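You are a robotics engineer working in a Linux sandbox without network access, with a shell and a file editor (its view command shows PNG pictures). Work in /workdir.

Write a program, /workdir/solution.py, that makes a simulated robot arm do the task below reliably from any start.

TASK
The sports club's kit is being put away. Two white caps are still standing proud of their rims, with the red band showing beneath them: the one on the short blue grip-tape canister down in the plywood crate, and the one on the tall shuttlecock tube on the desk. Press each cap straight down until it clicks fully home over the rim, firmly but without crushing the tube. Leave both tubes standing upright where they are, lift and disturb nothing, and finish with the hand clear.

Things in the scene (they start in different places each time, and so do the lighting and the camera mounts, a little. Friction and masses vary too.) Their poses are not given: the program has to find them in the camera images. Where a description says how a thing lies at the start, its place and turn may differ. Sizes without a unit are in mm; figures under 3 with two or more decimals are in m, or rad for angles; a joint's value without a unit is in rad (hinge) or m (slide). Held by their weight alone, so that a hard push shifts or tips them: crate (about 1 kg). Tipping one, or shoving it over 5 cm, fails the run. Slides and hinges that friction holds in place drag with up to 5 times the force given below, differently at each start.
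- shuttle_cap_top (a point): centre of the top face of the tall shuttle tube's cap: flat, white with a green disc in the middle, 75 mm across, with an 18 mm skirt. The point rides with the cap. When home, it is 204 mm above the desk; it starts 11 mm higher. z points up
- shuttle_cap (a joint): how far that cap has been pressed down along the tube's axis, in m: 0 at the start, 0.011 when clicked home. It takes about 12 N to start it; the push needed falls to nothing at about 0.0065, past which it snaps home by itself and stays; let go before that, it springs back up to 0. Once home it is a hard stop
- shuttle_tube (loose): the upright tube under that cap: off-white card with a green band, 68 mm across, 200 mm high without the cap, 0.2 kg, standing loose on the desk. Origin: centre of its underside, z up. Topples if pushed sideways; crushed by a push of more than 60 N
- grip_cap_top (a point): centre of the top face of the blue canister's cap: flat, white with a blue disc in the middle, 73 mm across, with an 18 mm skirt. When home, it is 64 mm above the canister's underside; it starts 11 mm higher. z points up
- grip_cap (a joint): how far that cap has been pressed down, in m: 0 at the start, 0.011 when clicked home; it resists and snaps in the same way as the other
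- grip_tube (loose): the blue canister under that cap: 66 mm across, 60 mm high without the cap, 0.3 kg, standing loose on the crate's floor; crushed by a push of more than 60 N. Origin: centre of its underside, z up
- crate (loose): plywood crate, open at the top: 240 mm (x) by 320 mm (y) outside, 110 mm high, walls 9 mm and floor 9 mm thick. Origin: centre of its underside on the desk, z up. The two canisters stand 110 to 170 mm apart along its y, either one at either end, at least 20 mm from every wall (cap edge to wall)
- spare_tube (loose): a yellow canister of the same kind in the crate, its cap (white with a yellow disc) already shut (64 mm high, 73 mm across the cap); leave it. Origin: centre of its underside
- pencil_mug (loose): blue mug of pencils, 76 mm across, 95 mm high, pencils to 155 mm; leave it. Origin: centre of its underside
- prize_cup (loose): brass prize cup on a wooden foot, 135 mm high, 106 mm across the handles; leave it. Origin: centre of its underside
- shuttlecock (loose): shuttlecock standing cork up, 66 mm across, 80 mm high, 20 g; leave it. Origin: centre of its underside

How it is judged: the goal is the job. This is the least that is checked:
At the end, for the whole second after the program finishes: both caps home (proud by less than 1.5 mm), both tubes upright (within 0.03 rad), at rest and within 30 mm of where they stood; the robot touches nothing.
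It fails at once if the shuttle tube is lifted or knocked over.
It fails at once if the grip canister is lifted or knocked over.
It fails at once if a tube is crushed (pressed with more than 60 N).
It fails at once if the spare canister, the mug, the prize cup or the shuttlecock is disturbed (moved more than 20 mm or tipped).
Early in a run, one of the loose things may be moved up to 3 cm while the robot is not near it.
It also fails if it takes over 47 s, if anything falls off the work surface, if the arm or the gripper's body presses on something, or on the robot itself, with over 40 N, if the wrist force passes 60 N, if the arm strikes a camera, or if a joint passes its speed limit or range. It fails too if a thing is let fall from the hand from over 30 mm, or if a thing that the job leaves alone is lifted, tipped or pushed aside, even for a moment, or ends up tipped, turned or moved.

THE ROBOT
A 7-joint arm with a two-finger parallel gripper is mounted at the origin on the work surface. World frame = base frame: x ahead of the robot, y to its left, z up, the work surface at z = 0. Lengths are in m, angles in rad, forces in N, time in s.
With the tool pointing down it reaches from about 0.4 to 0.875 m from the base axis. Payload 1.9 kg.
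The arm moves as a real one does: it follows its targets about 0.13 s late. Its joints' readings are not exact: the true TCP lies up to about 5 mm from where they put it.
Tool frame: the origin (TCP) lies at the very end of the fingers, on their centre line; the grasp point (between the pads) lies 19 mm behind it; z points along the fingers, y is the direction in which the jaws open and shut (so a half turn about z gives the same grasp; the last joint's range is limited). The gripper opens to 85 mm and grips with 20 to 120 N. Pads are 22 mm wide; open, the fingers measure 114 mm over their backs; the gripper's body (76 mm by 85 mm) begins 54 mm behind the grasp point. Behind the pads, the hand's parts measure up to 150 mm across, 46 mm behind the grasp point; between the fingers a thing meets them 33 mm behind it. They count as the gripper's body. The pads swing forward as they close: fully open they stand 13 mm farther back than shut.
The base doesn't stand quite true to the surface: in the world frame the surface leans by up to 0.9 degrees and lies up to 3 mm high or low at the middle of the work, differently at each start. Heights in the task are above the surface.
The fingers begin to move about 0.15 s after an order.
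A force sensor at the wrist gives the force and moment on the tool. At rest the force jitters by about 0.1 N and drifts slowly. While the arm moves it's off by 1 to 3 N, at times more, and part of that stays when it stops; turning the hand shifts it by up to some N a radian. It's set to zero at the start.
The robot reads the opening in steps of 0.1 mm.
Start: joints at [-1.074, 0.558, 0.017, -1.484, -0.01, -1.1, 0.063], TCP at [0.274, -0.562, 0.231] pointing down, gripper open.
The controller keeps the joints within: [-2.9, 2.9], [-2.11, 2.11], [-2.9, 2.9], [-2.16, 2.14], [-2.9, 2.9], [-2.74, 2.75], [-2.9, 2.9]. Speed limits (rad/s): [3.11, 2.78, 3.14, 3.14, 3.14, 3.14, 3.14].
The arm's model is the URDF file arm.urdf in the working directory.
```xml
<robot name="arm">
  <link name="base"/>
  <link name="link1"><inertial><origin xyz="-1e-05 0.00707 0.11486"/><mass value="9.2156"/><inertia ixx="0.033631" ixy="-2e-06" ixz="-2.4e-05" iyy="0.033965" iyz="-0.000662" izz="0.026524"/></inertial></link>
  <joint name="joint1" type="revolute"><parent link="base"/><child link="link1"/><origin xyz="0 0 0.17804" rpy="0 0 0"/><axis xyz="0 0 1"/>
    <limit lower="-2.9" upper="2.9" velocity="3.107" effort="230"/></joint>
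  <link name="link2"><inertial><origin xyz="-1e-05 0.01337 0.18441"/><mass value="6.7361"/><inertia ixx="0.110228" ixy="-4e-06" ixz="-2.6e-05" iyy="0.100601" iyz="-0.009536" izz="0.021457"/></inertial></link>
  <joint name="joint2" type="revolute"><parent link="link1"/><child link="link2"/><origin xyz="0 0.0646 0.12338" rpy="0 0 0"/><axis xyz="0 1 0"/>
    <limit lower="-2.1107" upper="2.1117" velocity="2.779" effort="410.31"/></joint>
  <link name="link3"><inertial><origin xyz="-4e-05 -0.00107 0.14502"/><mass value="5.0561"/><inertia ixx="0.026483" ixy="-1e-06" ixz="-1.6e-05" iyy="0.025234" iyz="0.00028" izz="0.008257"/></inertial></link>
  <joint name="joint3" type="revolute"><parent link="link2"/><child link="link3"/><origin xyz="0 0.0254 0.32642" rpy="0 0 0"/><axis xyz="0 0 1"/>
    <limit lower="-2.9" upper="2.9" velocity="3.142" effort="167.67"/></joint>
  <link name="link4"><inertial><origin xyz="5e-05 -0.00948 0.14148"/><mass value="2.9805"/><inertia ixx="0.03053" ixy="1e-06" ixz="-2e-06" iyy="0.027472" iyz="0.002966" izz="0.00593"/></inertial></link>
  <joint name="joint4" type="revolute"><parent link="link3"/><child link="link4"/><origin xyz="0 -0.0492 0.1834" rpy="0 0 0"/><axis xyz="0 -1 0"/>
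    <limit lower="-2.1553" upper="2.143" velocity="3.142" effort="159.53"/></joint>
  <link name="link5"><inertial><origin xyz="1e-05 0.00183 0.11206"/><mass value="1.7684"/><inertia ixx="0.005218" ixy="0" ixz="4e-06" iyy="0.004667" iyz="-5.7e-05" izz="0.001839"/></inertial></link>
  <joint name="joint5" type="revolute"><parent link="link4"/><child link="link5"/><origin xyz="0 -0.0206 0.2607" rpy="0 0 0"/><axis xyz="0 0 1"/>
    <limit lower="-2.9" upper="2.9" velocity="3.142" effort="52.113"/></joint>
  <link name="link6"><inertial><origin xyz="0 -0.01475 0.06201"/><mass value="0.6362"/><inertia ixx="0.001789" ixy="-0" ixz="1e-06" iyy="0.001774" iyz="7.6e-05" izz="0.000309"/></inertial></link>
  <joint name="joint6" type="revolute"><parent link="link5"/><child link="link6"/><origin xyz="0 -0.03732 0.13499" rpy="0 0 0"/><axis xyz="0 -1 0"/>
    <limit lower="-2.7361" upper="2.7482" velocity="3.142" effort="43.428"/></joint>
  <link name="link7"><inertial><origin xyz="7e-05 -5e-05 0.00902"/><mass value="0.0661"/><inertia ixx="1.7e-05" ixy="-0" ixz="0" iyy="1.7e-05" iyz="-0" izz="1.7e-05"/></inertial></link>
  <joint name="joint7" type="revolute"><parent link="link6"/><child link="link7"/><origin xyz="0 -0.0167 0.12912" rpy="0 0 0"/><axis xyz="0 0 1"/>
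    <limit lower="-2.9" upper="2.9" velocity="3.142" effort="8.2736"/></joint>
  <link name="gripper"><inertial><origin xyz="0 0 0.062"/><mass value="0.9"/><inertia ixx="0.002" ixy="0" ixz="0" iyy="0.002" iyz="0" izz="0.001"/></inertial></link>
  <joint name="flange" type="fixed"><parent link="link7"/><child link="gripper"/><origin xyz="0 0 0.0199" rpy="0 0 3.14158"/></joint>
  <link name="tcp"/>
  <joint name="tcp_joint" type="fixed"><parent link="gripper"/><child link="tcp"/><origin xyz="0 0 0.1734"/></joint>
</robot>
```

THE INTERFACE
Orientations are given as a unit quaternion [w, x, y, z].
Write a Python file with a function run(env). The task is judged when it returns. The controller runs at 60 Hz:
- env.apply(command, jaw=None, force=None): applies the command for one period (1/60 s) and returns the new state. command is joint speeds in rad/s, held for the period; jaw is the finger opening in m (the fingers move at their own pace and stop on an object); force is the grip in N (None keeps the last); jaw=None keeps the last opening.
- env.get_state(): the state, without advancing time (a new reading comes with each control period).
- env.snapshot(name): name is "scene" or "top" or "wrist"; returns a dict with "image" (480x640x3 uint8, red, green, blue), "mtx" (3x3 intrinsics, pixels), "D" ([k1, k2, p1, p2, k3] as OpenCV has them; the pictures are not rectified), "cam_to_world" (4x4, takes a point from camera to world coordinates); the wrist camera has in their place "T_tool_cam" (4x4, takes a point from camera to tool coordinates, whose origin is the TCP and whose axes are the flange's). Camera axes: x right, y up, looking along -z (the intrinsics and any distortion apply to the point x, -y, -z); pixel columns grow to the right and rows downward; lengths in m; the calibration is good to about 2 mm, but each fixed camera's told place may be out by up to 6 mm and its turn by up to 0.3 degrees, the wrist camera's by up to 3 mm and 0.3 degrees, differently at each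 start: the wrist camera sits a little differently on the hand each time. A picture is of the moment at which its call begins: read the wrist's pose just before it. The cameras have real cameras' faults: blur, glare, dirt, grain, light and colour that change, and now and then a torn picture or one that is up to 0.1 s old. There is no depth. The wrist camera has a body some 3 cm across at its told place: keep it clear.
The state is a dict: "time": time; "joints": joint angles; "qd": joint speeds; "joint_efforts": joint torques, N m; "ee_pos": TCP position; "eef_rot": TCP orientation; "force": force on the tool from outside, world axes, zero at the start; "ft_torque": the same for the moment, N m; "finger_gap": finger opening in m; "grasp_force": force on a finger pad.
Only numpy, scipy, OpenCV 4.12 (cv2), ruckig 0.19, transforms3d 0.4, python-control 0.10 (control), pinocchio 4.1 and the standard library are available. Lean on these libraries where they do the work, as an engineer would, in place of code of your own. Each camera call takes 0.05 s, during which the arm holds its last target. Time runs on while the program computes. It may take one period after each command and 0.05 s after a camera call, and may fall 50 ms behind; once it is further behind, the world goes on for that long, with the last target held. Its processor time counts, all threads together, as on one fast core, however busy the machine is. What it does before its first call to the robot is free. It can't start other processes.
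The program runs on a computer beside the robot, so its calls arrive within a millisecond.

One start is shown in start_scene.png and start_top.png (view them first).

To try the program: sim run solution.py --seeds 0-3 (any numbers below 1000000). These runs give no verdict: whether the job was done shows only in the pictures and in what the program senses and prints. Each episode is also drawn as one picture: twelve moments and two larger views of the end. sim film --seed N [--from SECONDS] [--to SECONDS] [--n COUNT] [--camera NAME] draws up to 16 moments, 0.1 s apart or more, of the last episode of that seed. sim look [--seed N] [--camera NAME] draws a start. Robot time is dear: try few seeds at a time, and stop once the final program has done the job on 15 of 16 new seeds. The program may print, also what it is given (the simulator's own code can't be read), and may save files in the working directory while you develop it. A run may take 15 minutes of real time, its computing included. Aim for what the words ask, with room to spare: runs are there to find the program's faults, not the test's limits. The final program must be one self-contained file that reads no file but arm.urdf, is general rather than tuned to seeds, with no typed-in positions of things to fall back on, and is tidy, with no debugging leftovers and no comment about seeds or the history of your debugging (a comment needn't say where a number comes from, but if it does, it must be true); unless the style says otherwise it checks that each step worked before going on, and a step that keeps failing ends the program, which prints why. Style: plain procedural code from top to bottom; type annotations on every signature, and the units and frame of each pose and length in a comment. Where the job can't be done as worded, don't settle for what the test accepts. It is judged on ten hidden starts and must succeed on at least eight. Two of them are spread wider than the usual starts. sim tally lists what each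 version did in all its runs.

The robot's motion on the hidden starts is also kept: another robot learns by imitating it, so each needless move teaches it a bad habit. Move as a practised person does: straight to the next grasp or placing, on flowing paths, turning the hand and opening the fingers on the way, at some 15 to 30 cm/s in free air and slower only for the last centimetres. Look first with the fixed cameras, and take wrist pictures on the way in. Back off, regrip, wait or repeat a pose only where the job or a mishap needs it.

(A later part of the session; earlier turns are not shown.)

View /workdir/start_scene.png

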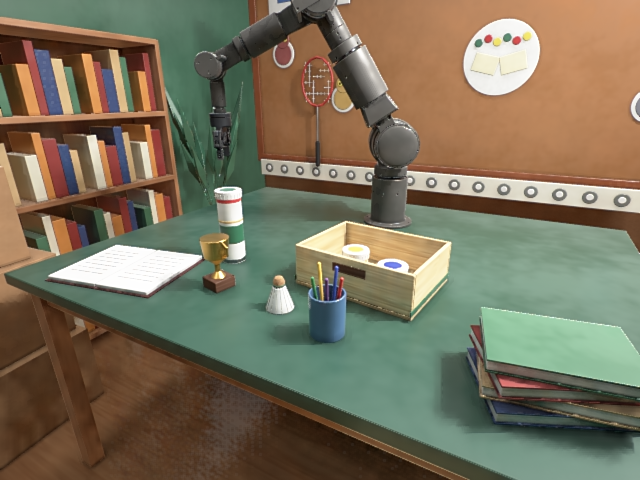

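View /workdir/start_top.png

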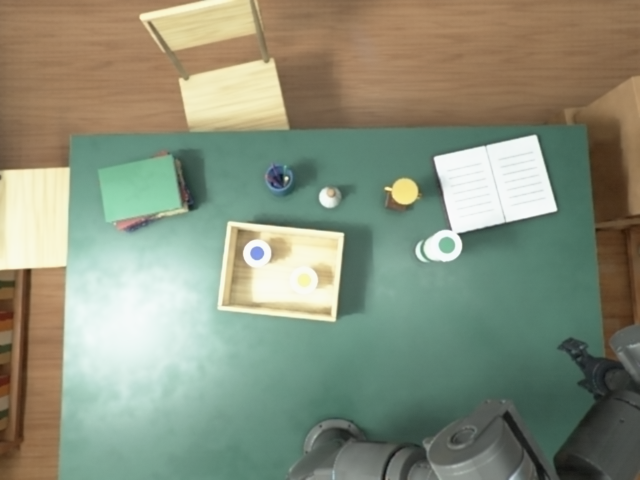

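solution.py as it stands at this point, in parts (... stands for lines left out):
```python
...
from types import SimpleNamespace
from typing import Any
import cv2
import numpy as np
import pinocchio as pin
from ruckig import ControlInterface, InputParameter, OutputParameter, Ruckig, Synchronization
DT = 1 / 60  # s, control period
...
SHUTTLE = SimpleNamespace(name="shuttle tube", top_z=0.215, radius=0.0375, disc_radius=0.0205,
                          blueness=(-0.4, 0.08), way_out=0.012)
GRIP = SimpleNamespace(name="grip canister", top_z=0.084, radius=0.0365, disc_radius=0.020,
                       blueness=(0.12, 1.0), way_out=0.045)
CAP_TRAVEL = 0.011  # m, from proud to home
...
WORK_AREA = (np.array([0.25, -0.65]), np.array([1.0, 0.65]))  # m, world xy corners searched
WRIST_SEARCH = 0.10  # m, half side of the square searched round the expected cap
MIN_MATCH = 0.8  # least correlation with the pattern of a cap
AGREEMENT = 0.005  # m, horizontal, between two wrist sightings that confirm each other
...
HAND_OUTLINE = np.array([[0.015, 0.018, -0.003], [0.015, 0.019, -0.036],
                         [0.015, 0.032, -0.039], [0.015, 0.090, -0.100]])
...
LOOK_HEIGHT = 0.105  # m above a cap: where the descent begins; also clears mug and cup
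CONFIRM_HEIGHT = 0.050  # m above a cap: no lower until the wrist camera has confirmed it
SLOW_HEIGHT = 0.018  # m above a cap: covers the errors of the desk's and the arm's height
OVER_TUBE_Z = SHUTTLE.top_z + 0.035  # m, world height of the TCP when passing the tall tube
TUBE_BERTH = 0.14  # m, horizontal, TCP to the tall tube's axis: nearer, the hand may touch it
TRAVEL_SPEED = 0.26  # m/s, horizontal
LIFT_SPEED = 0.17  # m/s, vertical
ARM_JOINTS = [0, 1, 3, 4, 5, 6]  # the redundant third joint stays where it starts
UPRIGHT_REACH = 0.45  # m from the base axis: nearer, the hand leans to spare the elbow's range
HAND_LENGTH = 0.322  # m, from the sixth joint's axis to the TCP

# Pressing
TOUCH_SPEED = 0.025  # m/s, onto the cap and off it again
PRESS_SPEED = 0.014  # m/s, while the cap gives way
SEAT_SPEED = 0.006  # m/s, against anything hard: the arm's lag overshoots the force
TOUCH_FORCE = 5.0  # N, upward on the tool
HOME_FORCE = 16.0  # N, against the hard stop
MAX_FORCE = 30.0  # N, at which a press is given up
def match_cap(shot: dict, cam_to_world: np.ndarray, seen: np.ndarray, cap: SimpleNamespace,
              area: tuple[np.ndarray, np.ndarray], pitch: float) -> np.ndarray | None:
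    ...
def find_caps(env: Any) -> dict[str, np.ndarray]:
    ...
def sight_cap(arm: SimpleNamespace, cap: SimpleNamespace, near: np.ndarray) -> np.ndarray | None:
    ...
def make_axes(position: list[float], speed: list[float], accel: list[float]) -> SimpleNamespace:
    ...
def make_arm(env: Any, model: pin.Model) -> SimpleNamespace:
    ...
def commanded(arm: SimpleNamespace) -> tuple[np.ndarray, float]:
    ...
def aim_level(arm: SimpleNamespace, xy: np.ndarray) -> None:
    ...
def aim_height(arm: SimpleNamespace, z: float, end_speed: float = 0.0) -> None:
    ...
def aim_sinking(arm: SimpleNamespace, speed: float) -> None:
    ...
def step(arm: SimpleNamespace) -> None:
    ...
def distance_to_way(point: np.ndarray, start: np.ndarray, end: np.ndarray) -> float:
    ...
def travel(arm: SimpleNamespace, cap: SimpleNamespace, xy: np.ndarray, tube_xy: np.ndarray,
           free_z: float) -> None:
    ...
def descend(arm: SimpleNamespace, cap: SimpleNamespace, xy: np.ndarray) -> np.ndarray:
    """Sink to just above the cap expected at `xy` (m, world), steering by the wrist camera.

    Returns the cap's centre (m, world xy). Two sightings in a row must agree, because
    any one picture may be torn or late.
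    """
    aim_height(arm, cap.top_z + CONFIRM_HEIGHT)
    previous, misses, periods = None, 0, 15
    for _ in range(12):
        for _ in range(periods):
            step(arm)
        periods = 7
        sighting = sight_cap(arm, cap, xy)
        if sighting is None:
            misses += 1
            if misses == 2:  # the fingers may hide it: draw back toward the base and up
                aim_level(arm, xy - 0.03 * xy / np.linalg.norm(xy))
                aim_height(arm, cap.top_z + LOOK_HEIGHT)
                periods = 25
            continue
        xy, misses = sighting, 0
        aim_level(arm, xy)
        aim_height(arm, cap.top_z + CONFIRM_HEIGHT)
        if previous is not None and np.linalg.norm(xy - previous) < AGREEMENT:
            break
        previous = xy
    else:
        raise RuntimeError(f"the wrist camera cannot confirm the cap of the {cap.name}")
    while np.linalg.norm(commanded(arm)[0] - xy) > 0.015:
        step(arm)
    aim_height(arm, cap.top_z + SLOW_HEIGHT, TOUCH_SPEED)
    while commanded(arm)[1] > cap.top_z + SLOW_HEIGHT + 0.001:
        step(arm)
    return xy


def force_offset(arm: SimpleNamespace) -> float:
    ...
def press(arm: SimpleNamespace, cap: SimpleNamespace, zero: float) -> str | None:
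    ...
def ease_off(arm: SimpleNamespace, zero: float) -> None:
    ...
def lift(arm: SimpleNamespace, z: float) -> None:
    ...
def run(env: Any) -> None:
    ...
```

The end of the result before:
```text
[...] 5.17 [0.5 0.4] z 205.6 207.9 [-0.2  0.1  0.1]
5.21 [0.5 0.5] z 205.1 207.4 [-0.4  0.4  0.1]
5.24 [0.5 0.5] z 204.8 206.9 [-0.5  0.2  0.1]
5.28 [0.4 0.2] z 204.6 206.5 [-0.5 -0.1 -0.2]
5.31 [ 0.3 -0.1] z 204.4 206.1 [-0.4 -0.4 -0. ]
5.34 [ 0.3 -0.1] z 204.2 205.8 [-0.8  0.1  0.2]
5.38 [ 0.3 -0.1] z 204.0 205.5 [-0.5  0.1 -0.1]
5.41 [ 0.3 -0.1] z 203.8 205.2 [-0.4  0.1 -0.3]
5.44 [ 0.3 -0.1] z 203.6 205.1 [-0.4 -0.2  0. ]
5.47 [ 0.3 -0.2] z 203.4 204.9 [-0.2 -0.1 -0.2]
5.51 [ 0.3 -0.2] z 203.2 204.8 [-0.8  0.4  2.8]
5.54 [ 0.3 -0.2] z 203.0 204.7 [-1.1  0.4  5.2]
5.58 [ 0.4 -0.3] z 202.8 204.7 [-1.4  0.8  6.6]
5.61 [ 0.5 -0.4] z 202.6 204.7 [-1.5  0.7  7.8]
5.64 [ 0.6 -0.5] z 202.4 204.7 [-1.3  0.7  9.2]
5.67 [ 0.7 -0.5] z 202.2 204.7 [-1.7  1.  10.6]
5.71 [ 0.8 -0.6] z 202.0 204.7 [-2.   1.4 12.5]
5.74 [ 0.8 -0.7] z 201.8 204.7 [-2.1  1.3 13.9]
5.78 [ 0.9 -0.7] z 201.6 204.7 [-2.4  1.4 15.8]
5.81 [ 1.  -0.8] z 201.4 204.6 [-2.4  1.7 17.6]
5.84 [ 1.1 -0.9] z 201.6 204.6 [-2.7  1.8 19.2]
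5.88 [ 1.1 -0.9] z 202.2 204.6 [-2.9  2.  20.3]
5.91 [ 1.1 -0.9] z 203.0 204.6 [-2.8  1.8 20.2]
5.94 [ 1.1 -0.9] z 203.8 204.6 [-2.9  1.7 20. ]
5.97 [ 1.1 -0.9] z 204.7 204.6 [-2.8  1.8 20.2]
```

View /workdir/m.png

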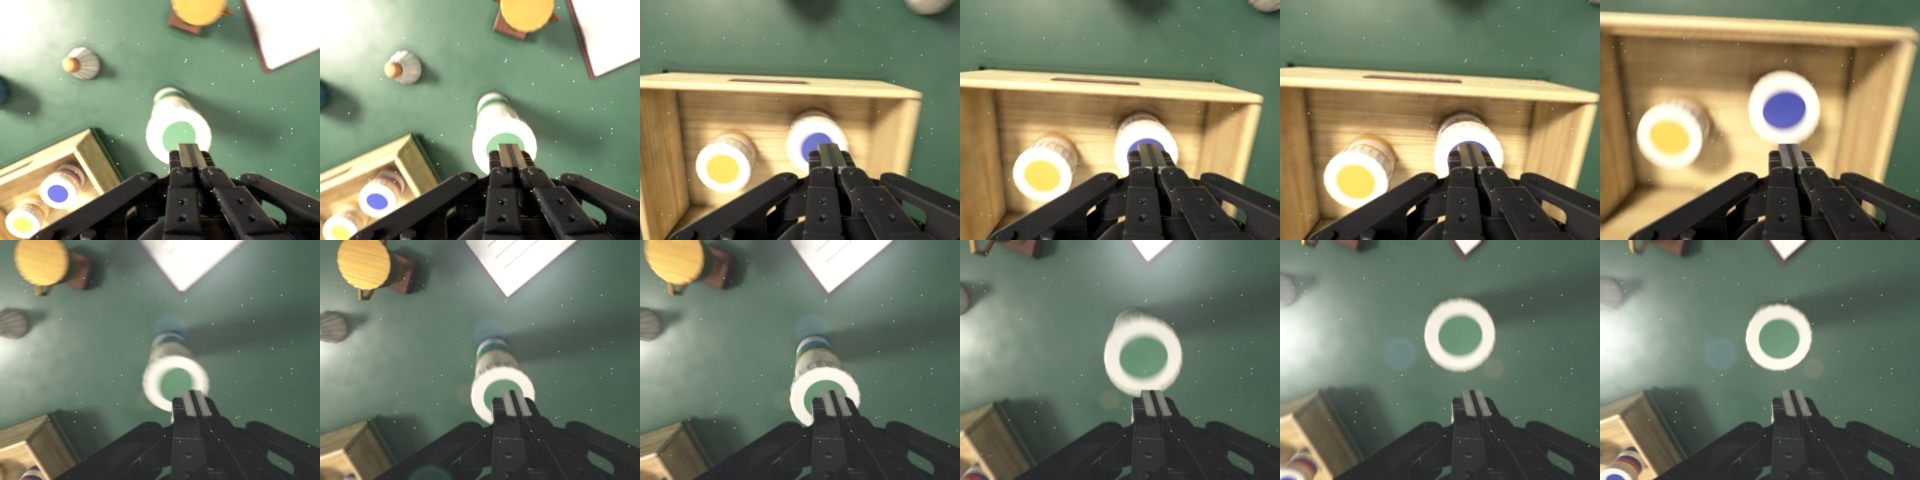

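```bash
cd /workdir; python - <<'E'
s=open('solution.py').read()
def R(a,b):
    global s
    assert s.count(a)==1,a
    s=s.replace(a,b)
R("""        xy, misses = sighting, 0
""","""        shift = np.linalg.norm(sighting - xy)  # m
        if shift > 0.015:  # let the hand move over before the next picture
            periods = int(shift / SHIFT_SPEED / DT)
        xy, misses = sighting, 0
""")
R("ARM_JOINTS =","SHIFT_SPEED = 0.07  # m/s, about the mean speed of a short sideways correction\nARM_JOINTS =")
open('solution.py','w').write(s)
E
cat solution.py wrap.txt > dev.py
cat dev.py - > dev_off.py <<'E'
_find=find_caps
def find_caps(env):
    return {k:v+0.038*v/np.linalg.norm(v) for k,v in _find(env).items()}
E
sim run dev_off.py --seeds 145; sim film --seed 145 --camera wrist --from 3 --to 13 --n 12
```

```text
seed 145: ran (13.42 s, 0.06 s of it while the program computed)
  peaks (forces smoothed over 0.04 s; joint_speed as a share of its limit): {'wrist_N': 25.8, 'joint_speed': 0.18}
  printed:
      sight t=1.93 h=0.106 off [-9. -5.] -> [-35.5  11. ]
      sight t=2.49 h=0.050 off [ 8. -0.] -> [ 0.5 -1. ]
    shuttle tube: cap home, 11.2 mm down at 16 N
      sight t=7.84 h=0.108 off [ 7. -9.] -> [-32.5 -19. ]
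      sight t=8.43 h=0.052 off [6. 5.] -> [ 0.5 -1. ]
    grip canister: cap home, 11.3 mm down at 16 N
seed 145 drawn, picture: /workdir/pics/film_9_145.png
1 run
picture: /workdir/pics/part_0_145.png
```

View /workdir/pics/part_0_145.png

```bash
cd /workdir; cat solution.py
```

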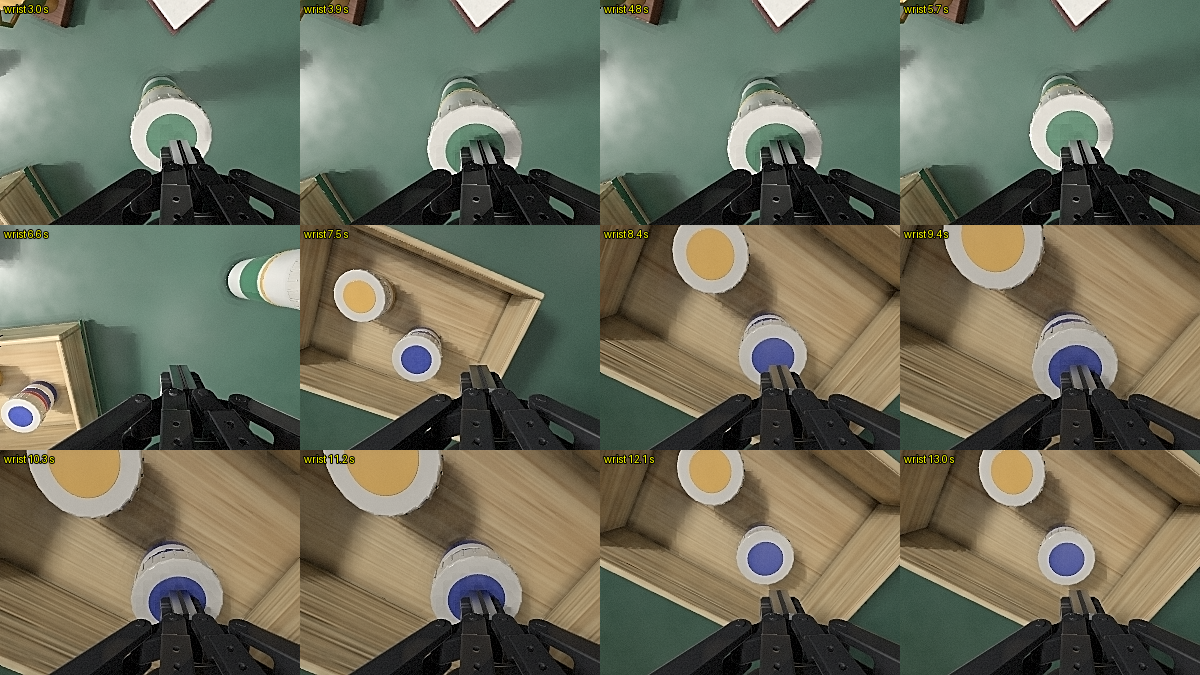

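```text
"""Press home the caps of the shuttlecock tube and of the blue grip-tape canister.

The fixed cameras find both caps, the wrist camera corrects each on the way in, and the
shut fingertips press it down while the wrist force tells the touch and the hard stop.

Units are m, s, rad and N. Positions are in the world (base) frame unless a comment says
otherwise; "xy" is a horizontal position in that frame and "z" a height in it.
"""
from types import SimpleNamespace
from typing import Any

import cv2
import numpy as np
import pinocchio as pin
from ruckig import ControlInterface, InputParameter, OutputParameter, Ruckig, Synchronization

DT = 1 / 60  # s, control period

# The caps. top_z: m, world height of the proud cap's top face. radius, disc_radius: m.
# blueness: range of the disc's blue minus green, each as a share of the white round it.
# way_out: m, how far the TCP rises from the pressed cap before it may move sideways.
SHUTTLE = SimpleNamespace(name="shuttle tube", top_z=0.215, radius=0.0375, disc_radius=0.0205,
                          blueness=(-0.4, 0.08), way_out=0.012)
GRIP = SimpleNamespace(name="grip canister", top_z=0.084, radius=0.0365, disc_radius=0.020,
                       blueness=(0.12, 1.0), way_out=0.045)
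CAP_TRAVEL = 0.011  # m, from proud to home

# Vision
WORK_AREA = (np.array([0.25, -0.65]), np.array([1.0, 0.65]))  # m, world xy corners searched
WRIST_SEARCH = 0.10  # m, half side of the square searched round the expected cap
MIN_MATCH = 0.8  # least correlation with the pattern of a cap
AGREEMENT = 0.005  # m, horizontal, between two wrist sightings that confirm each other
# m, tool frame: one side of the shut hand's outline as the wrist camera sees it, with a margin
HAND_OUTLINE = np.array([[0.015, 0.018, -0.003], [0.015, 0.019, -0.036],
                         [0.015, 0.032, -0.039], [0.015, 0.090, -0.100]])

# Motion
LOOK_HEIGHT = 0.105  # m above a cap: where the descent begins; also clears mug and cup
CONFIRM_HEIGHT = 0.050  # m above a cap: no lower until the wrist camera has confirmed it
SLOW_HEIGHT = 0.018  # m above a cap: covers the errors of the desk's and the arm's height
OVER_TUBE_Z = SHUTTLE.top_z + 0.035  # m, world height of the TCP when passing the tall tube
TUBE_BERTH = 0.14  # m, horizontal, TCP to the tall tube's axis: nearer, the hand may touch it
TRAVEL_SPEED = 0.26  # m/s, horizontal
LIFT_SPEED = 0.17  # m/s, vertical
SHIFT_SPEED = 0.07  # m/s, about the mean speed of a short sideways correction
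ARM_JOINTS = [0, 1, 3, 4, 5, 6]  # the redundant third joint stays where it starts
UPRIGHT_REACH = 0.45  # m from the base axis: nearer, the hand leans to spare the elbow's range
HAND_LENGTH = 0.322  # m, from the sixth joint's axis to the TCP

# Pressing
TOUCH_SPEED = 0.025  # m/s, onto the cap and off it again
PRESS_SPEED = 0.014  # m/s, while the cap gives way
SEAT_SPEED = 0.006  # m/s, against anything hard: the arm's lag overshoots the force
TOUCH_FORCE = 5.0  # N, upward on the tool
HOME_FORCE = 16.0  # N, against the hard stop
MAX_FORCE = 30.0  # N, at which a press is given up


def match_cap(shot: dict, cam_to_world: np.ndarray, seen: np.ndarray, cap: SimpleNamespace,
              area: tuple[np.ndarray, np.ndarray], pitch: float) -> np.ndarray | None:
    """Return the centre (m, world xy) of the cap's top face in a picture, or None.

    The picture is redrawn on the level plane of the cap's top, between the corners `area`
    (m, world xy) at `pitch` (m per cell). There the red channel, in which both discs are
    dark, is correlated with a disc in a white ring. `seen` is 1 at the usable pixels;
    `cam_to_world` is the camera's pose (m, world frame).
    """
    low, high = area
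    world_to_cam = np.diag([1.0, -1.0, -1.0]) @ np.linalg.inv(cam_to_world)[:3]
    cell_to_world = np.array([[pitch, 0, low[0]], [0, pitch, low[1]], [0, 0, cap.top_z], [0, 0, 1]])
    size = tuple(int(n) for n in (high - low) / pitch)
    maps = cv2.initUndistortRectifyMap(shot["mtx"], shot["D"],
                                       np.linalg.inv(world_to_cam @ cell_to_world),
                                       np.eye(3), size, cv2.CV_32FC1)
    weight = cv2.remap(seen, *maps, cv2.INTER_NEAREST).astype(np.float32)
    plane = cv2.remap(cv2.medianBlur(shot["image"], 3), *maps, cv2.INTER_LINEAR)
    red, green, blue = cv2.split(plane.astype(np.float32) / 255)
    layers = cv2.merge([weight, weight * red, weight * red**2, weight * (blue - green)])

    half = int(cap.radius / pitch)
    radius = pitch * np.hypot(*np.mgrid[-half:half + 1, -half:half + 1])  # m from the centre
    disc = np.clip((cap.disc_radius - radius) / pitch + 0.5, 0, 1)
    ring = (radius < cap.radius - 0.003) * (1 - disc)
    means, cover = [], []
    for part in (disc, ring):
        sums = cv2.filter2D(layers, -1, (part / part.sum()).astype(np.float32),
                            borderType=cv2.BORDER_CONSTANT)
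        cover.append(sums[..., 0])
        means.append(sums[..., 1:] / np.maximum(sums[..., :1], 1e-3))
    in_disc, in_ring = means
    contrast = in_ring[..., 0] - in_disc[..., 0]
    scatter = sum(mean[..., 1] - mean[..., 0]**2 for mean in means)
    match = contrast / np.sqrt(contrast**2 + 2 * np.maximum(scatter, 0) + 1e-3)
    blueness = (in_disc[..., 2] - in_ring[..., 2]) / np.maximum(in_ring[..., 0], 0.05)
    match[(cover[0] < 0.25) | (cover[1] < 0.45)
          | (blueness < cap.blueness[0]) | (blueness > cap.blueness[1])] = 0
    _, best, _, cell = cv2.minMaxLoc(match)
    return low + pitch * np.array(cell) if best > MIN_MATCH else None


def find_caps(env: Any) -> dict[str, np.ndarray]:
    """Return each cap's centre (m, world xy) by name, as the fixed cameras see it."""
    places = {}
    for camera in ("top", "top", "scene", "top", "scene"):
        shot = env.snapshot(camera)
        seen = np.ones(shot["image"].shape[:2], np.uint8)
        for cap in (SHUTTLE, GRIP):
            if cap.name not in places:
                xy = match_cap(shot, shot["cam_to_world"], seen, cap, WORK_AREA, 0.004)
                if xy is not None:
                    places[cap.name] = xy
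        if len(places) == 2:
            return places
    raise RuntimeError(f"the fixed cameras show only these caps: {list(places)}")


def sight_cap(arm: SimpleNamespace, cap: SimpleNamespace, near: np.ndarray) -> np.ndarray | None:
    """Return the cap's centre (m, world xy) near `near` in a new wrist picture, or None."""
    state = arm.env.get_state()
    shot = arm.env.snapshot("wrist")
    tool = pin.SE3(pin.Quaternion(*state["eef_rot"]).normalized(), np.array(state["ee_pos"]))
    outline = np.vstack([HAND_OUTLINE[::-1] * [1, -1, 1], HAND_OUTLINE])  # m, tool frame
    in_camera = (outline - shot["T_tool_cam"][:3, 3]) @ shot["T_tool_cam"][:3, :3] * [1, -1, -1]
    pixels = (in_camera / in_camera[:, 2:]) @ shot["mtx"][:2].T
    seen = np.ones(shot["image"].shape[:2], np.uint8)
    cv2.fillPoly(seen, [pixels.astype(np.int32)], 0)
    return match_cap(shot, tool.homogeneous @ shot["T_tool_cam"], seen, cap,
                     (near - WRIST_SEARCH, near + WRIST_SEARCH), 0.0015)


def make_axes(position: list[float], speed: list[float], accel: list[float]) -> SimpleNamespace:
    """Return a jerk-limited trajectory generator at rest at `position` (m or rad, world)."""
    count = len(position)
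    plan = InputParameter(count)
    plan.current_position = plan.target_position = position
    plan.max_velocity, plan.max_acceleration = speed, accel
    plan.max_jerk = [10 * a for a in accel]
    plan.synchronization = Synchronization.Phase
    return SimpleNamespace(generator=Ruckig(count, DT), plan=plan, out=OutputParameter(count))


def make_arm(env: Any, model: pin.Model) -> SimpleNamespace:
    """Return the arm's command state: joint targets and a level and a vertical generator."""
    state = env.get_state()
    data, tcp, q = model.createData(), model.getFrameId("tcp"), np.array(state["joints"])
    pin.framesForwardKinematics(model, data, q)
    pose = data.oMf[tcp]  # m, TCP in the world frame
    x, y, z = pose.translation
    turn = np.arctan2(pose.rotation[1, 0], pose.rotation[0, 0]) - np.arctan2(y, x)
    return SimpleNamespace(env=env, model=model, data=data, tcp=tcp, q=q, state=state, turn=turn,
                           level=make_axes([x, y], [TRAVEL_SPEED] * 2, [0.7] * 2),
                           vertical=make_axes([z], [LIFT_SPEED], [0.8]))


def commanded(arm: SimpleNamespace) -> tuple[np.ndarray, float]:
    """Return the TCP's present target: xy and z (m, world)."""
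    return np.array(arm.level.plan.current_position), arm.vertical.plan.current_position[0]


def aim_level(arm: SimpleNamespace, xy: np.ndarray) -> None:
    """Send the TCP in a straight line toward `xy` (m, world)."""
    way = np.abs(xy - commanded(arm)[0]) + 1e-6
    arm.level.plan.max_velocity = list(TRAVEL_SPEED * np.maximum(way / np.linalg.norm(way), 0.3))
    arm.level.plan.target_position = list(xy)


def aim_height(arm: SimpleNamespace, z: float, end_speed: float = 0.0) -> None:
    """Send the TCP toward height `z` (m, world), to arrive sinking at `end_speed` (m/s)."""
    plan = arm.vertical.plan
    plan.control_interface = ControlInterface.Position
    plan.target_position, plan.target_velocity = [z], [-end_speed]


def aim_sinking(arm: SimpleNamespace, speed: float) -> None:
    """Let the TCP sink steadily at `speed` (m/s; it rises if negative)."""
    arm.vertical.plan.control_interface = ControlInterface.Velocity
    arm.vertical.plan.target_velocity = [-speed]


def step(arm: SimpleNamespace) -> None:
    """Advance one period, the fingers shut and pointing down, the hand turning with the base."""
    for axes in (arm.level, arm.vertical):
        axes.generator.update(axes.plan, axes.out)
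        axes.out.pass_to_input(axes.plan)
    (x, y), z = commanded(arm)
    lean = max(UPRIGHT_REACH - np.hypot(x, y), 0.0) / HAND_LENGTH
    goal = pin.SE3(pin.rpy.rpyToMatrix(np.pi, lean, np.arctan2(y, x) + arm.turn),
                   np.array([x, y, z]))  # m, TCP in the world frame
    q = arm.q.copy()
    for _ in range(2):
        pin.framesForwardKinematics(arm.model, arm.data, q)
        error = pin.log6(arm.data.oMf[arm.tcp].actInv(goal)).vector
        jacobian = pin.computeFrameJacobian(arm.model, arm.data, q, arm.tcp, pin.LOCAL)
        q[ARM_JOINTS] += np.linalg.solve(jacobian[:, ARM_JOINTS], error)
    speeds = (q - arm.q) / DT
    if (np.any(np.abs(speeds) > 0.8 * arm.model.velocityLimit)
            or np.any(np.abs(q) > arm.model.upperPositionLimit)):
        raise RuntimeError(f"the arm cannot reach {goal.translation.round(3)}")
    arm.q = q
    arm.state = arm.env.apply(speeds, jaw=0.0)


def distance_to_way(point: np.ndarray, start: np.ndarray, end: np.ndarray) -> float:
    """Return the distance (m) of `point` from the segment `start`-`end` (m, world xy)."""
    way = end - start
    share = np.clip((point - start) @ way / (way @ way + 1e-12), 0, 1)
    return float(np.linalg.norm(start + share * way - point))


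def travel(arm: SimpleNamespace, cap: SimpleNamespace, xy: np.ndarray, tube_xy: np.ndarray,
           free_z: float) -> None:
    """Carry the hand until it is nearly over the cap at `xy` (m, world).

    It sets off sideways once above `free_z` (m, world) and high enough to clear in time
    the tall tube at `tube_xy` (m, world), and stays above that tube while near it.
    """
    under_way = False
    while True:
        here, z = commanded(arm)
        to_go = np.linalg.norm(xy - here)  # m
        if to_go < 0.03 and z > cap.top_z + CONFIRM_HEIGHT:
            return
        tube_ahead = distance_to_way(tube_xy, here, xy) < TUBE_BERTH
        cruise_z = max(cap.top_z + LOOK_HEIGHT, OVER_TUBE_Z if tube_ahead else 0.0)
        if z > cruise_z + 0.002:
            aim_sinking(arm, min((z - cruise_z) * TRAVEL_SPEED / to_go, LIFT_SPEED))
        else:
            aim_height(arm, cruise_z)
        time_to_rise = (SHUTTLE.top_z - z) / LIFT_SPEED if tube_ahead else 0.0
        time_to_tube = max(np.linalg.norm(tube_xy - here) - TUBE_BERTH, 0.0) / TRAVEL_SPEED
        if not under_way and z >= free_z and time_to_rise <= time_to_tube:
            aim_level(arm, xy)
            under_way = True
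        step(arm)


def descend(arm: SimpleNamespace, cap: SimpleNamespace, xy: np.ndarray) -> np.ndarray:
    """Sink to just above the cap expected at `xy` (m, world), steering by the wrist camera.

    Returns the cap's centre (m, world xy). Two sightings in a row must agree, because
    any one picture may be torn or late.
    """
    aim_height(arm, cap.top_z + CONFIRM_HEIGHT)
    previous, misses, periods = None, 0, 15
    for _ in range(12):
        for _ in range(periods):
            step(arm)
        periods = 7
        sighting = sight_cap(arm, cap, xy)
        if sighting is None:
            misses += 1
            if misses == 2:  # the fingers may hide it: draw back toward the base and up
                aim_level(arm, xy - 0.03 * xy / np.linalg.norm(xy))
                aim_height(arm, cap.top_z + LOOK_HEIGHT)
                periods = 25
            continue
        shift = np.linalg.norm(sighting - xy)  # m
        if shift > 0.015:  # let the hand move over before the next picture
            periods = int(shift / SHIFT_SPEED / DT)
        xy, misses = sighting, 0
        aim_level(arm, xy)
        aim_height(arm, cap.top_z + CONFIRM_HEIGHT)
        if previous is not None and np.linalg.norm(xy - previous) < AGREEMENT:
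            break
        previous = xy
    else:
        raise RuntimeError(f"the wrist camera cannot confirm the cap of the {cap.name}")
    while np.linalg.norm(commanded(arm)[0] - xy) > 0.015:
        step(arm)
    aim_height(arm, cap.top_z + SLOW_HEIGHT, TOUCH_SPEED)
    while commanded(arm)[1] > cap.top_z + SLOW_HEIGHT + 0.001:
        step(arm)
    return xy


def force_offset(arm: SimpleNamespace) -> float:
    """Return the wrist's upward force reading (N) over the next periods, in free air."""
    readings = []
    for _ in range(6):
        step(arm)
        readings.append(arm.state["force"][2])
    return float(np.median(readings))


def press(arm: SimpleNamespace, cap: SimpleNamespace, zero: float) -> str | None:
    """Press the sinking fingers on until the cap is at its hard stop.

    `zero` is the force reading (N) in free air. Returns None if the cap has gone its full
    travel and then stood firm, or else what is wrong.
    """
    touch_z = None  # m, world height of the TCP at first touch
    while True:
        step(arm)
        force, z = arm.state["force"][2] - zero, arm.state["ee_pos"][2]
        if touch_z is None:
            if force > TOUCH_FORCE:
                touch_z = z
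            elif z < cap.top_z - CAP_TRAVEL - SLOW_HEIGHT:
                return "the fingers met nothing"
            continue
        depth = touch_z - z  # m
        nearly_home = depth > CAP_TRAVEL - 0.003
        aim_sinking(arm, SEAT_SPEED if nearly_home or force > HOME_FORCE else PRESS_SPEED)
        if nearly_home and force > HOME_FORCE:
            print(f"{cap.name}: cap home, {1000 * depth:.1f} mm down at {force:.0f} N")
            return None
        if force > MAX_FORCE:
            return f"it stuck {1000 * depth:.1f} mm down at {force:.0f} N"
        if depth > 2 * CAP_TRAVEL:
            return "it gave way without a stop"


def ease_off(arm: SimpleNamespace, zero: float) -> None:
    """Unload the cap slowly, lest the fingers drag it. `zero`: force reading (N) in free air."""
    aim_sinking(arm, -TOUCH_SPEED)
    for _ in range(60):
        step(arm)
        if arm.state["force"][2] - zero < 2 * TOUCH_FORCE:
            return


def lift(arm: SimpleNamespace, z: float) -> None:
    """Raise the TCP straight up to `z` (m, world) and let it come to rest."""
    aim_height(arm, z)
    while abs(commanded(arm)[1] - z) > 1e-4:
        step(arm)
    for _ in range(10):
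        step(arm)


def run(env: Any) -> None:
    """Press both caps home, the nearer one first, and lift the hand clear."""
    cv2.setNumThreads(1)
    model = pin.buildModelFromUrdf("arm.urdf")
    arm = make_arm(env, model)
    try:
        places = find_caps(env)  # m, world xy
        start_xy, free_z = commanded(arm)[0], 0.0  # m, world
        for cap in sorted((SHUTTLE, GRIP), key=lambda c: np.linalg.norm(places[c.name] - start_xy)):
            travel(arm, cap, places[cap.name], places[SHUTTLE.name], free_z)
            for touch_speed in (TOUCH_SPEED, SEAT_SPEED):  # a second try may meet a hard cap
                places[cap.name] = descend(arm, cap, places[cap.name])
                aim_sinking(arm, touch_speed)
                zero = force_offset(arm)
                fault = press(arm, cap, zero)
                ease_off(arm, zero)
                if fault is None:
                    break
                print(f"{cap.name}: cap not home, {fault}")
                lift(arm, cap.top_z + LOOK_HEIGHT)
            else:
                raise RuntimeError(f"the cap of the {cap.name} does not go home")
            free_z = commanded(arm)[1] + cap.way_out  # m, world
        lift(arm, free_z + 0.05)
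    except RuntimeError as error:
        print(f"Stopped: {error}")
```

```bash
cd /workdir; python - <<'E'
s=open('solution.py').read()
def R(a,b):
    global s
    assert s.count(a)==1,a
    s=s.replace(a,b)
R("(-0.4, 0.08)","(-0.4, 0.06)");R("(0.12, 1.0)","(0.07, 1.0)")
R('''"""Return a jerk-limited trajectory generator at rest at `position` (m or rad, world)."""''','''"""Return a jerk-limited trajectory generator at rest at `position` (m, world).

    `speed` (m/s) and `accel` (m/s^2) are the limits of each axis.
    """''')
R('''"""Return the cap's centre (m, world xy) near `near` in a new wrist picture, or None."""''','''"""Return the cap's centre in a new wrist picture, or None. It and `near`: m, world xy."""''')
R('''    tool = pin.SE3(pin.Quaternion(*state["eef_rot"]).normalized(), np.array(state["ee_pos"]))
''','''    tool = pin.SE3(pin.Quaternion(*state["eef_rot"]).normalized(),
                   np.array(state["ee_pos"]))  # m, TCP in the world frame
''')
R("np.arctan2(y, x)\n    return SimpleN","np.arctan2(y, x)  # rad\n    return SimpleN")
R("/ HAND_LENGTH\n","/ HAND_LENGTH  # rad\n")
open('solution.py','w').write(s)
E
sim run solution.py --seeds 2000-2007
```

```text
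seed 2000: ran (12.58 s, 0.08 s of it while the program computed)
  peaks (forces smoothed over 0.04 s; joint_speed as a share of its limit): {'wrist_N': 24.45, 'joint_speed': 0.16}
  printed:
    grip canister: cap home, 11.2 mm down at 18 N
    shuttle tube: cap home, 11.0 mm down at 16 N
seed 2001: ran (13.49 s, 0.29 s of it while the program computed)
  peaks (forces smoothed over 0.04 s; joint_speed as a share of its limit): {'wrist_N': 24.32, 'joint_speed': 0.16}
  printed:
    grip canister: cap home, 11.1 mm down at 17 N
    shuttle tube: cap home, 11.1 mm down at 16 N
seed 2002: ran (12.69 s, 0.06 s of it while the program computed)
  peaks (forces smoothed over 0.04 s; joint_speed as a share of its limit): {'wrist_N': 22.79, 'joint_speed': 0.16}
  printed:
    grip canister: cap home, 11.1 mm down at 16 N
    shuttle tube: cap home, 11.1 mm down at 16 N
seed 2003: ran (12.62 s, 0.17 s of it while the program computed)
  peaks (forces smoothed over 0.04 s; joint_speed as a share of its limit): {'wrist_N': 25.91, 'joint_speed': 0.19}
  printed:
    grip canister: cap home, 11.0 mm down at 17 N
    shuttle tube: cap home, 11.1 mm down at 16 N
seed 2004: ran (12.42 s)
  peaks (forces smoothed over 0.04 s; joint_speed as a share of its limit): {'wrist_N': 24.59, 'joint_speed': 0.16}
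  printed:
    shuttle tube: cap home, 11.0 mm down at 17 N
    grip canister: cap home, 10.9 mm down at 17 N
seed 2005: ran (13.34 s, 0.28 s of it while the program computed)
  peaks (forces smoothed over 0.04 s; joint_speed as a share of its limit): {'wrist_N': 21.85, 'joint_speed': 0.17}
  printed:
    shuttle tube: cap home, 11.0 mm down at 16 N
    grip canister: cap home, 10.9 mm down at 16 N
seed 2006: ran (13.15 s)
  peaks (forces smoothed over 0.04 s; joint_speed as a share of its limit): {'wrist_N': 25.5, 'joint_speed': 0.15}
  printed:
    shuttle tube: cap home, 10.9 mm down at 16 N
    grip canister: cap home, 11.1 mm down at 17 N
seed 2007: ran (12.25 s, 0.1 s of it while the program computed)
  peaks (forces smoothed over 0.04 s; joint_speed as a share of its limit): {'wrist_N': 24.51, 'joint_speed': 0.19}
  printed:
    grip canister: cap home, 11.2 mm down at 17 N
    shuttle tube: cap home, 11.0 mm down at 17 N
seed 2000 drawn, picture: /workdir/pics/film_17_2000.png
seed 2001 drawn, picture: /workdir/pics/film_17_2001.png
seed 2002 drawn, picture: /workdir/pics/film_17_2002.png
seed 2003 drawn, picture: /workdir/pics/film_17_2003.png
seed 2004 drawn, picture: /workdir/pics/film_17_2004.png
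seed 2005 drawn, picture: /workdir/pics/film_17_2005.png
seed 2006 drawn, picture: /workdir/pics/film_17_2006.png
seed 2007 drawn, picture: /workdir/pics/film_17_2007.png
8 run
```

```bash
cd /workdir; sim run solution.py --seeds 2008-2015 | grep -v drawn; sim tally solution.py
for s in $(seq 2000 2015); do p=$(sim film --seed $s --camera scene --from 0 --to 60 --n 2 | awk '/picture/{print $NF}'); cp $p looks/end_$s.png; done; python -c "
import cv2;print(cv2.imread('looks/end_2000.png').shape)"
```

View /workdir/looks/end_2000.png

```text
seed 2008: ran (12.68 s, 0.08 s of it while the program computed)
  peaks (forces smoothed over 0.04 s; joint_speed as a share of its limit): {'wrist_N': 24.01, 'joint_speed': 0.16}
  printed:
    grip canister: cap home, 11.2 mm down at 16 N
    shuttle tube: cap home, 11.0 mm down at 16 N
seed 2009: ran (12.08 s)
  peaks (forces smoothed over 0.04 s; joint_speed as a share of its limit): {'wrist_N': 25.64, 'joint_speed': 0.18}
  printed:
    shuttle tube: cap home, 11.0 mm down at 16 N
    grip canister: cap home, 10.9 mm down at 16 N
seed 2010: ran (12.63 s, 0.05 s of it while the program computed)
  peaks (forces smoothed over 0.04 s; joint_speed as a share of its limit): {'wrist_N': 25.52, 'joint_speed': 0.17}
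  printed:
    shuttle tube: cap home, 11.0 mm down at 17 N
    grip canister: cap home, 11.0 mm down at 17 N
seed 2011: ran (12.65 s, 0.08 s of it while the program computed)
  peaks (forces smoothed over 0.04 s; joint_speed as a share of its limit): {'wrist_N': 26.31, 'joint_speed': 0.19}
  printed:
    grip canister: cap home, 11.0 mm down at 17 N
    shuttle tube: cap home, 11.0 mm down at 17 N
seed 2012: ran (12.0 s, 0.05 s of it while the program computed)
  peaks (forces smoothed over 0.04 s; joint_speed as a share of its limit): {'wrist_N': 23.12, 'joint_speed': 0.16}
  printed:
    shuttle tube: cap home, 11.1 mm down at 17 N
    grip canister: cap home, 11.2 mm down at 16 N
seed 2013: ran (11.94 s, 0.11 s of it while the program computed)
  peaks (forces smoothed over 0.04 s; joint_speed as a share of its limit): {'wrist_N': 25.0, 'joint_speed': 0.18}
  printed:
    grip canister: cap home, 11.0 mm down at 16 N
    shuttle tube: cap home, 11.0 mm down at 17 N
seed 2014: ran (13.17 s, 0.1 s of it while the program computed)
  peaks (forces smoothed over 0.04 s; joint_speed as a share of its limit): {'wrist_N': 21.8, 'joint_speed': 0.14}
  printed:
    shuttle tube: cap home, 11.0 mm down at 16 N
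    grip canister: cap home, 11.0 mm down at 16 N
seed 2015: ran (11.95 s, 0.05 s of it while the program computed)
  peaks (forces smoothed over 0.04 s; joint_speed as a share of its limit): {'wrist_N': 24.78, 'joint_speed': 0.17}
  printed:
    shuttle tube: cap home, 11.1 mm down at 17 N
    grip canister: cap home, 11.0 mm down at 16 N
8 run
version 1, probe.py: 2 runs, on seeds 0-1; peak wrist force 0 N, highest fall 0 mm, largest shift of a thing to be left alone 0 mm
version 2, dev.py: 2 runs, on seeds 0-1; peak wrist force 29 N, highest fall 0 mm, largest shift of a thing to be left alone 2 mm
version 3, dev.py: 2 runs, on seeds 134,145; peak wrist force 40 N, highest fall 0 mm, largest shift of a thing to be left alone 0 mm
version 4, dev_off.py: 2 runs, on seeds 116,145; peak wrist force 26 N, highest fall 0 mm, largest shift of a thing to be left alone 0 mm
version 5, dev_off.py: 1 runs, on seeds 145; peak wrist force 26 N, highest fall 0 mm, largest shift of a thing to be left alone 0 mm
version 6, solution.py as it stands: 16 runs, on seeds 2000-2015; peak wrist force 26 N, highest fall 0 mm, largest shift of a thing to be left alone 2 mm
(450, 1200, 3)
```

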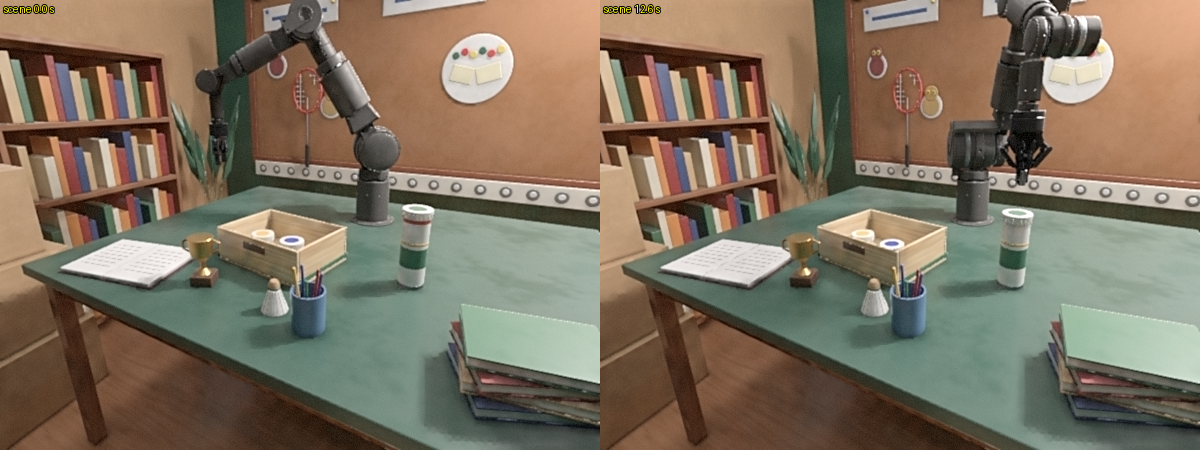

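```bash
cd /workdir; python -c "
import cv2,numpy as np
T=[];D=[]
for s in range(2000,2016):
  i=cv2.imread(f'looks/end_{s}.png');a=i[150:360,140:460];b=i[150:360,740:1060]
  d=np.clip(cv2.absdiff(a,b).astype(int)*3,0,255).astype(np.uint8)
  t=np.hstack([a,b,d]);cv2.putText(t,str(s),(2,14),0,.5,(0,255,255));T.append(t)
cv2.imwrite('m.png',np.vstack([np.hstack(T[k:k+2]) for k in range(0,16,2)]))"
```

View /workdir/m.png

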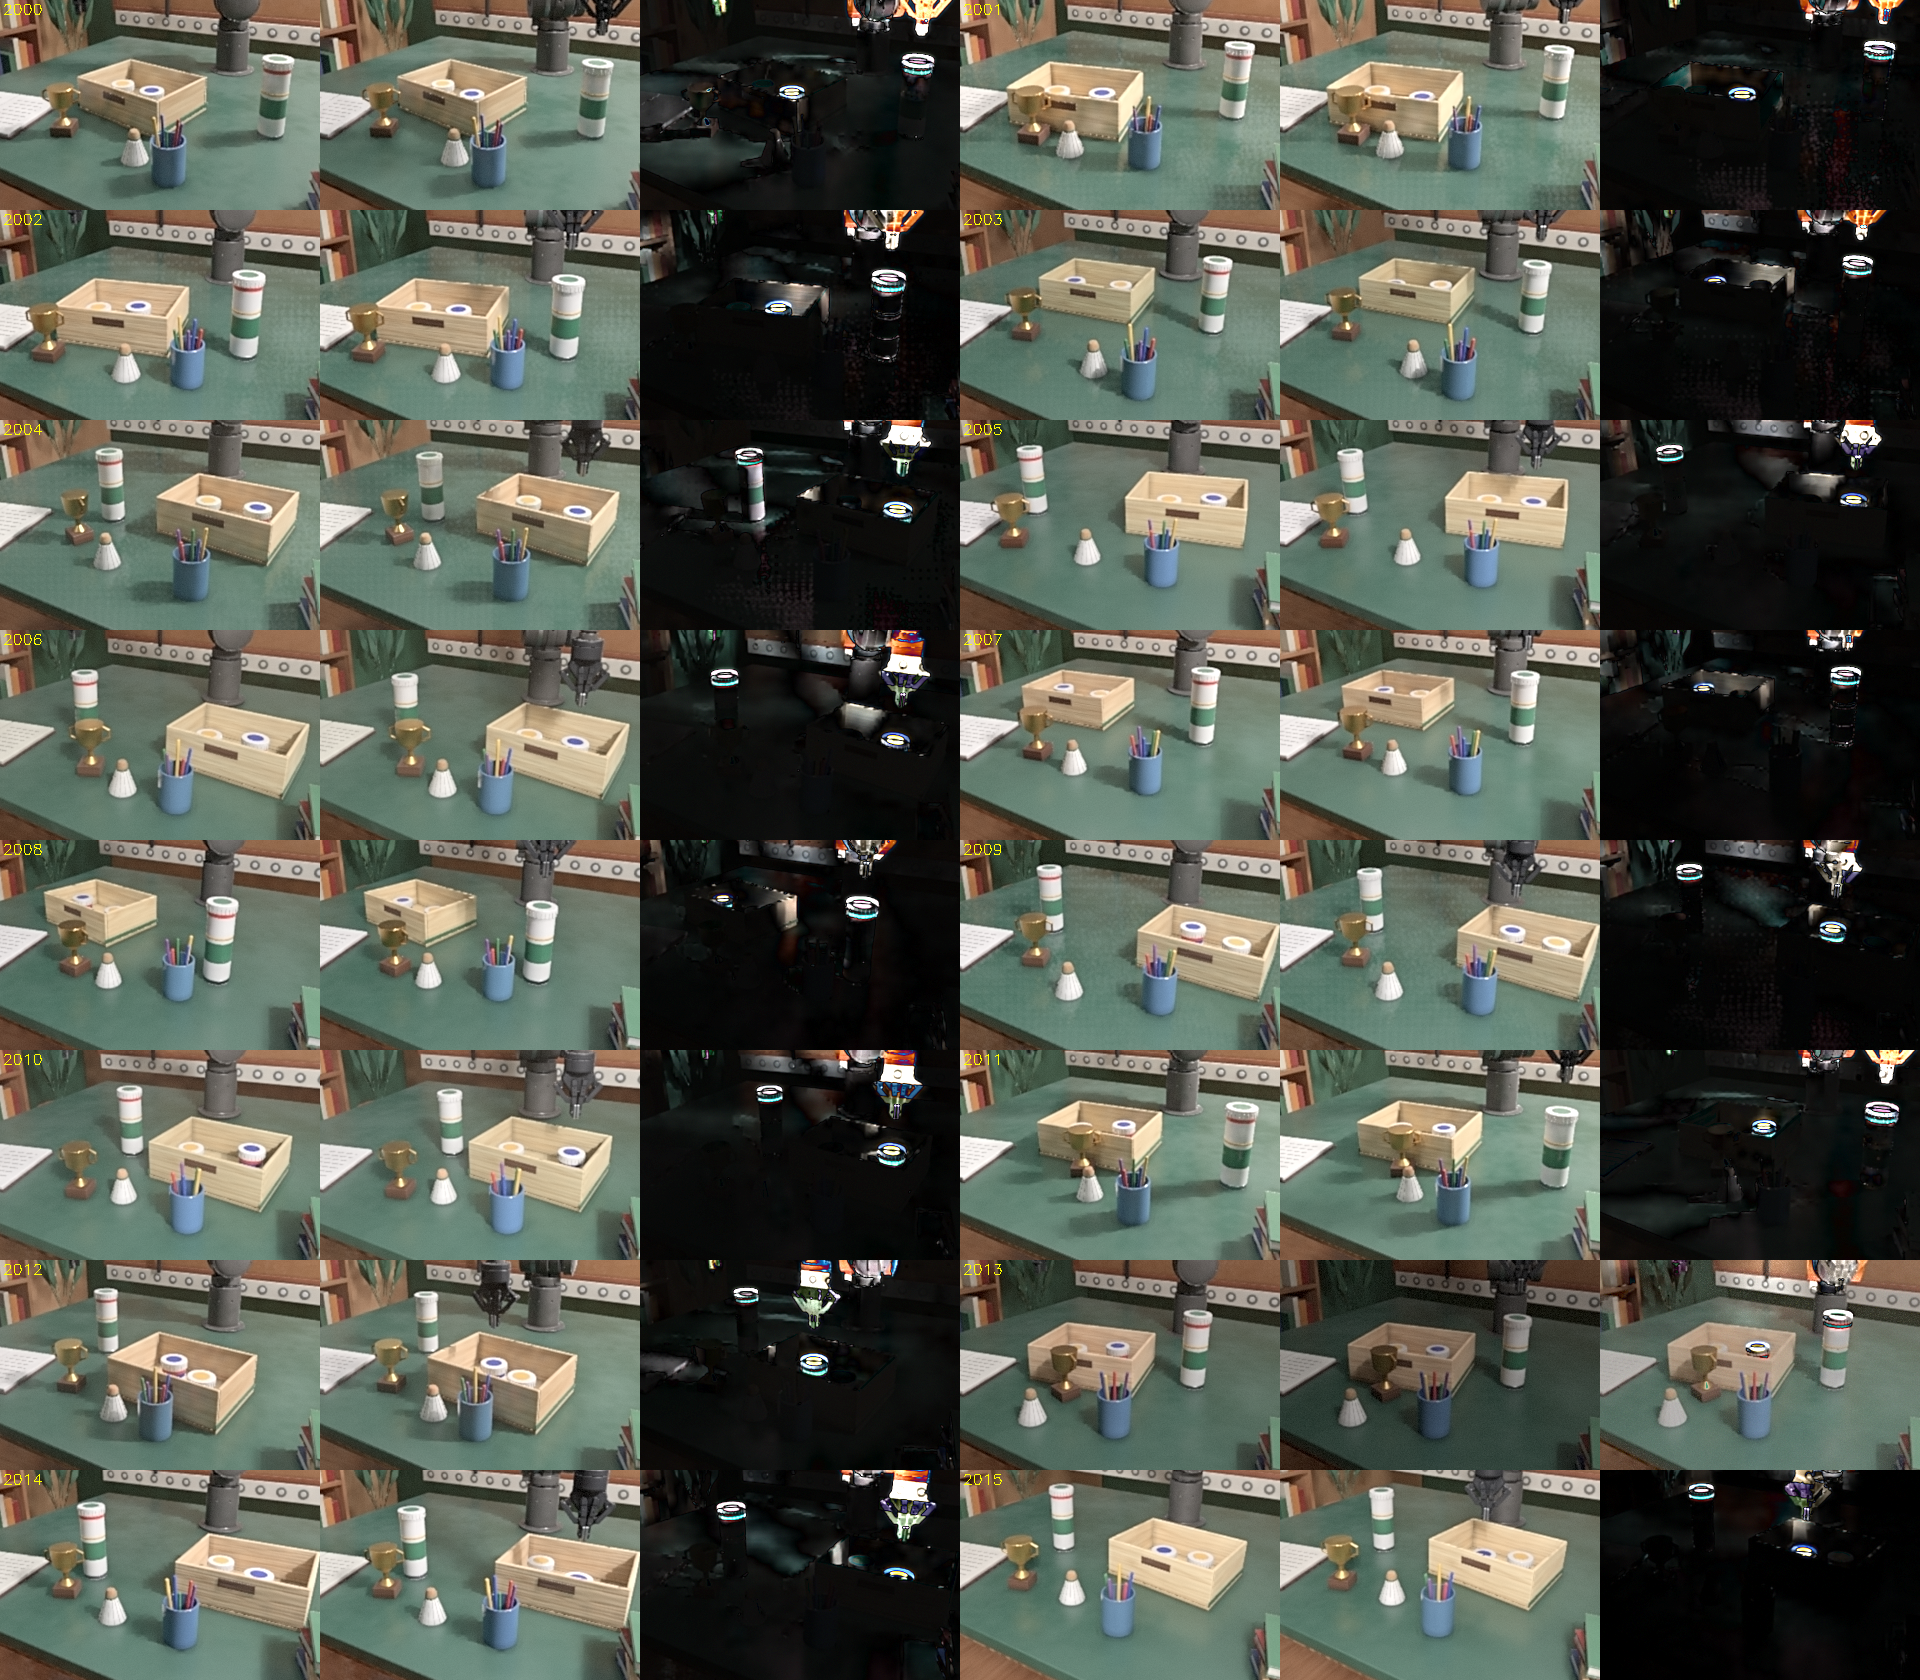

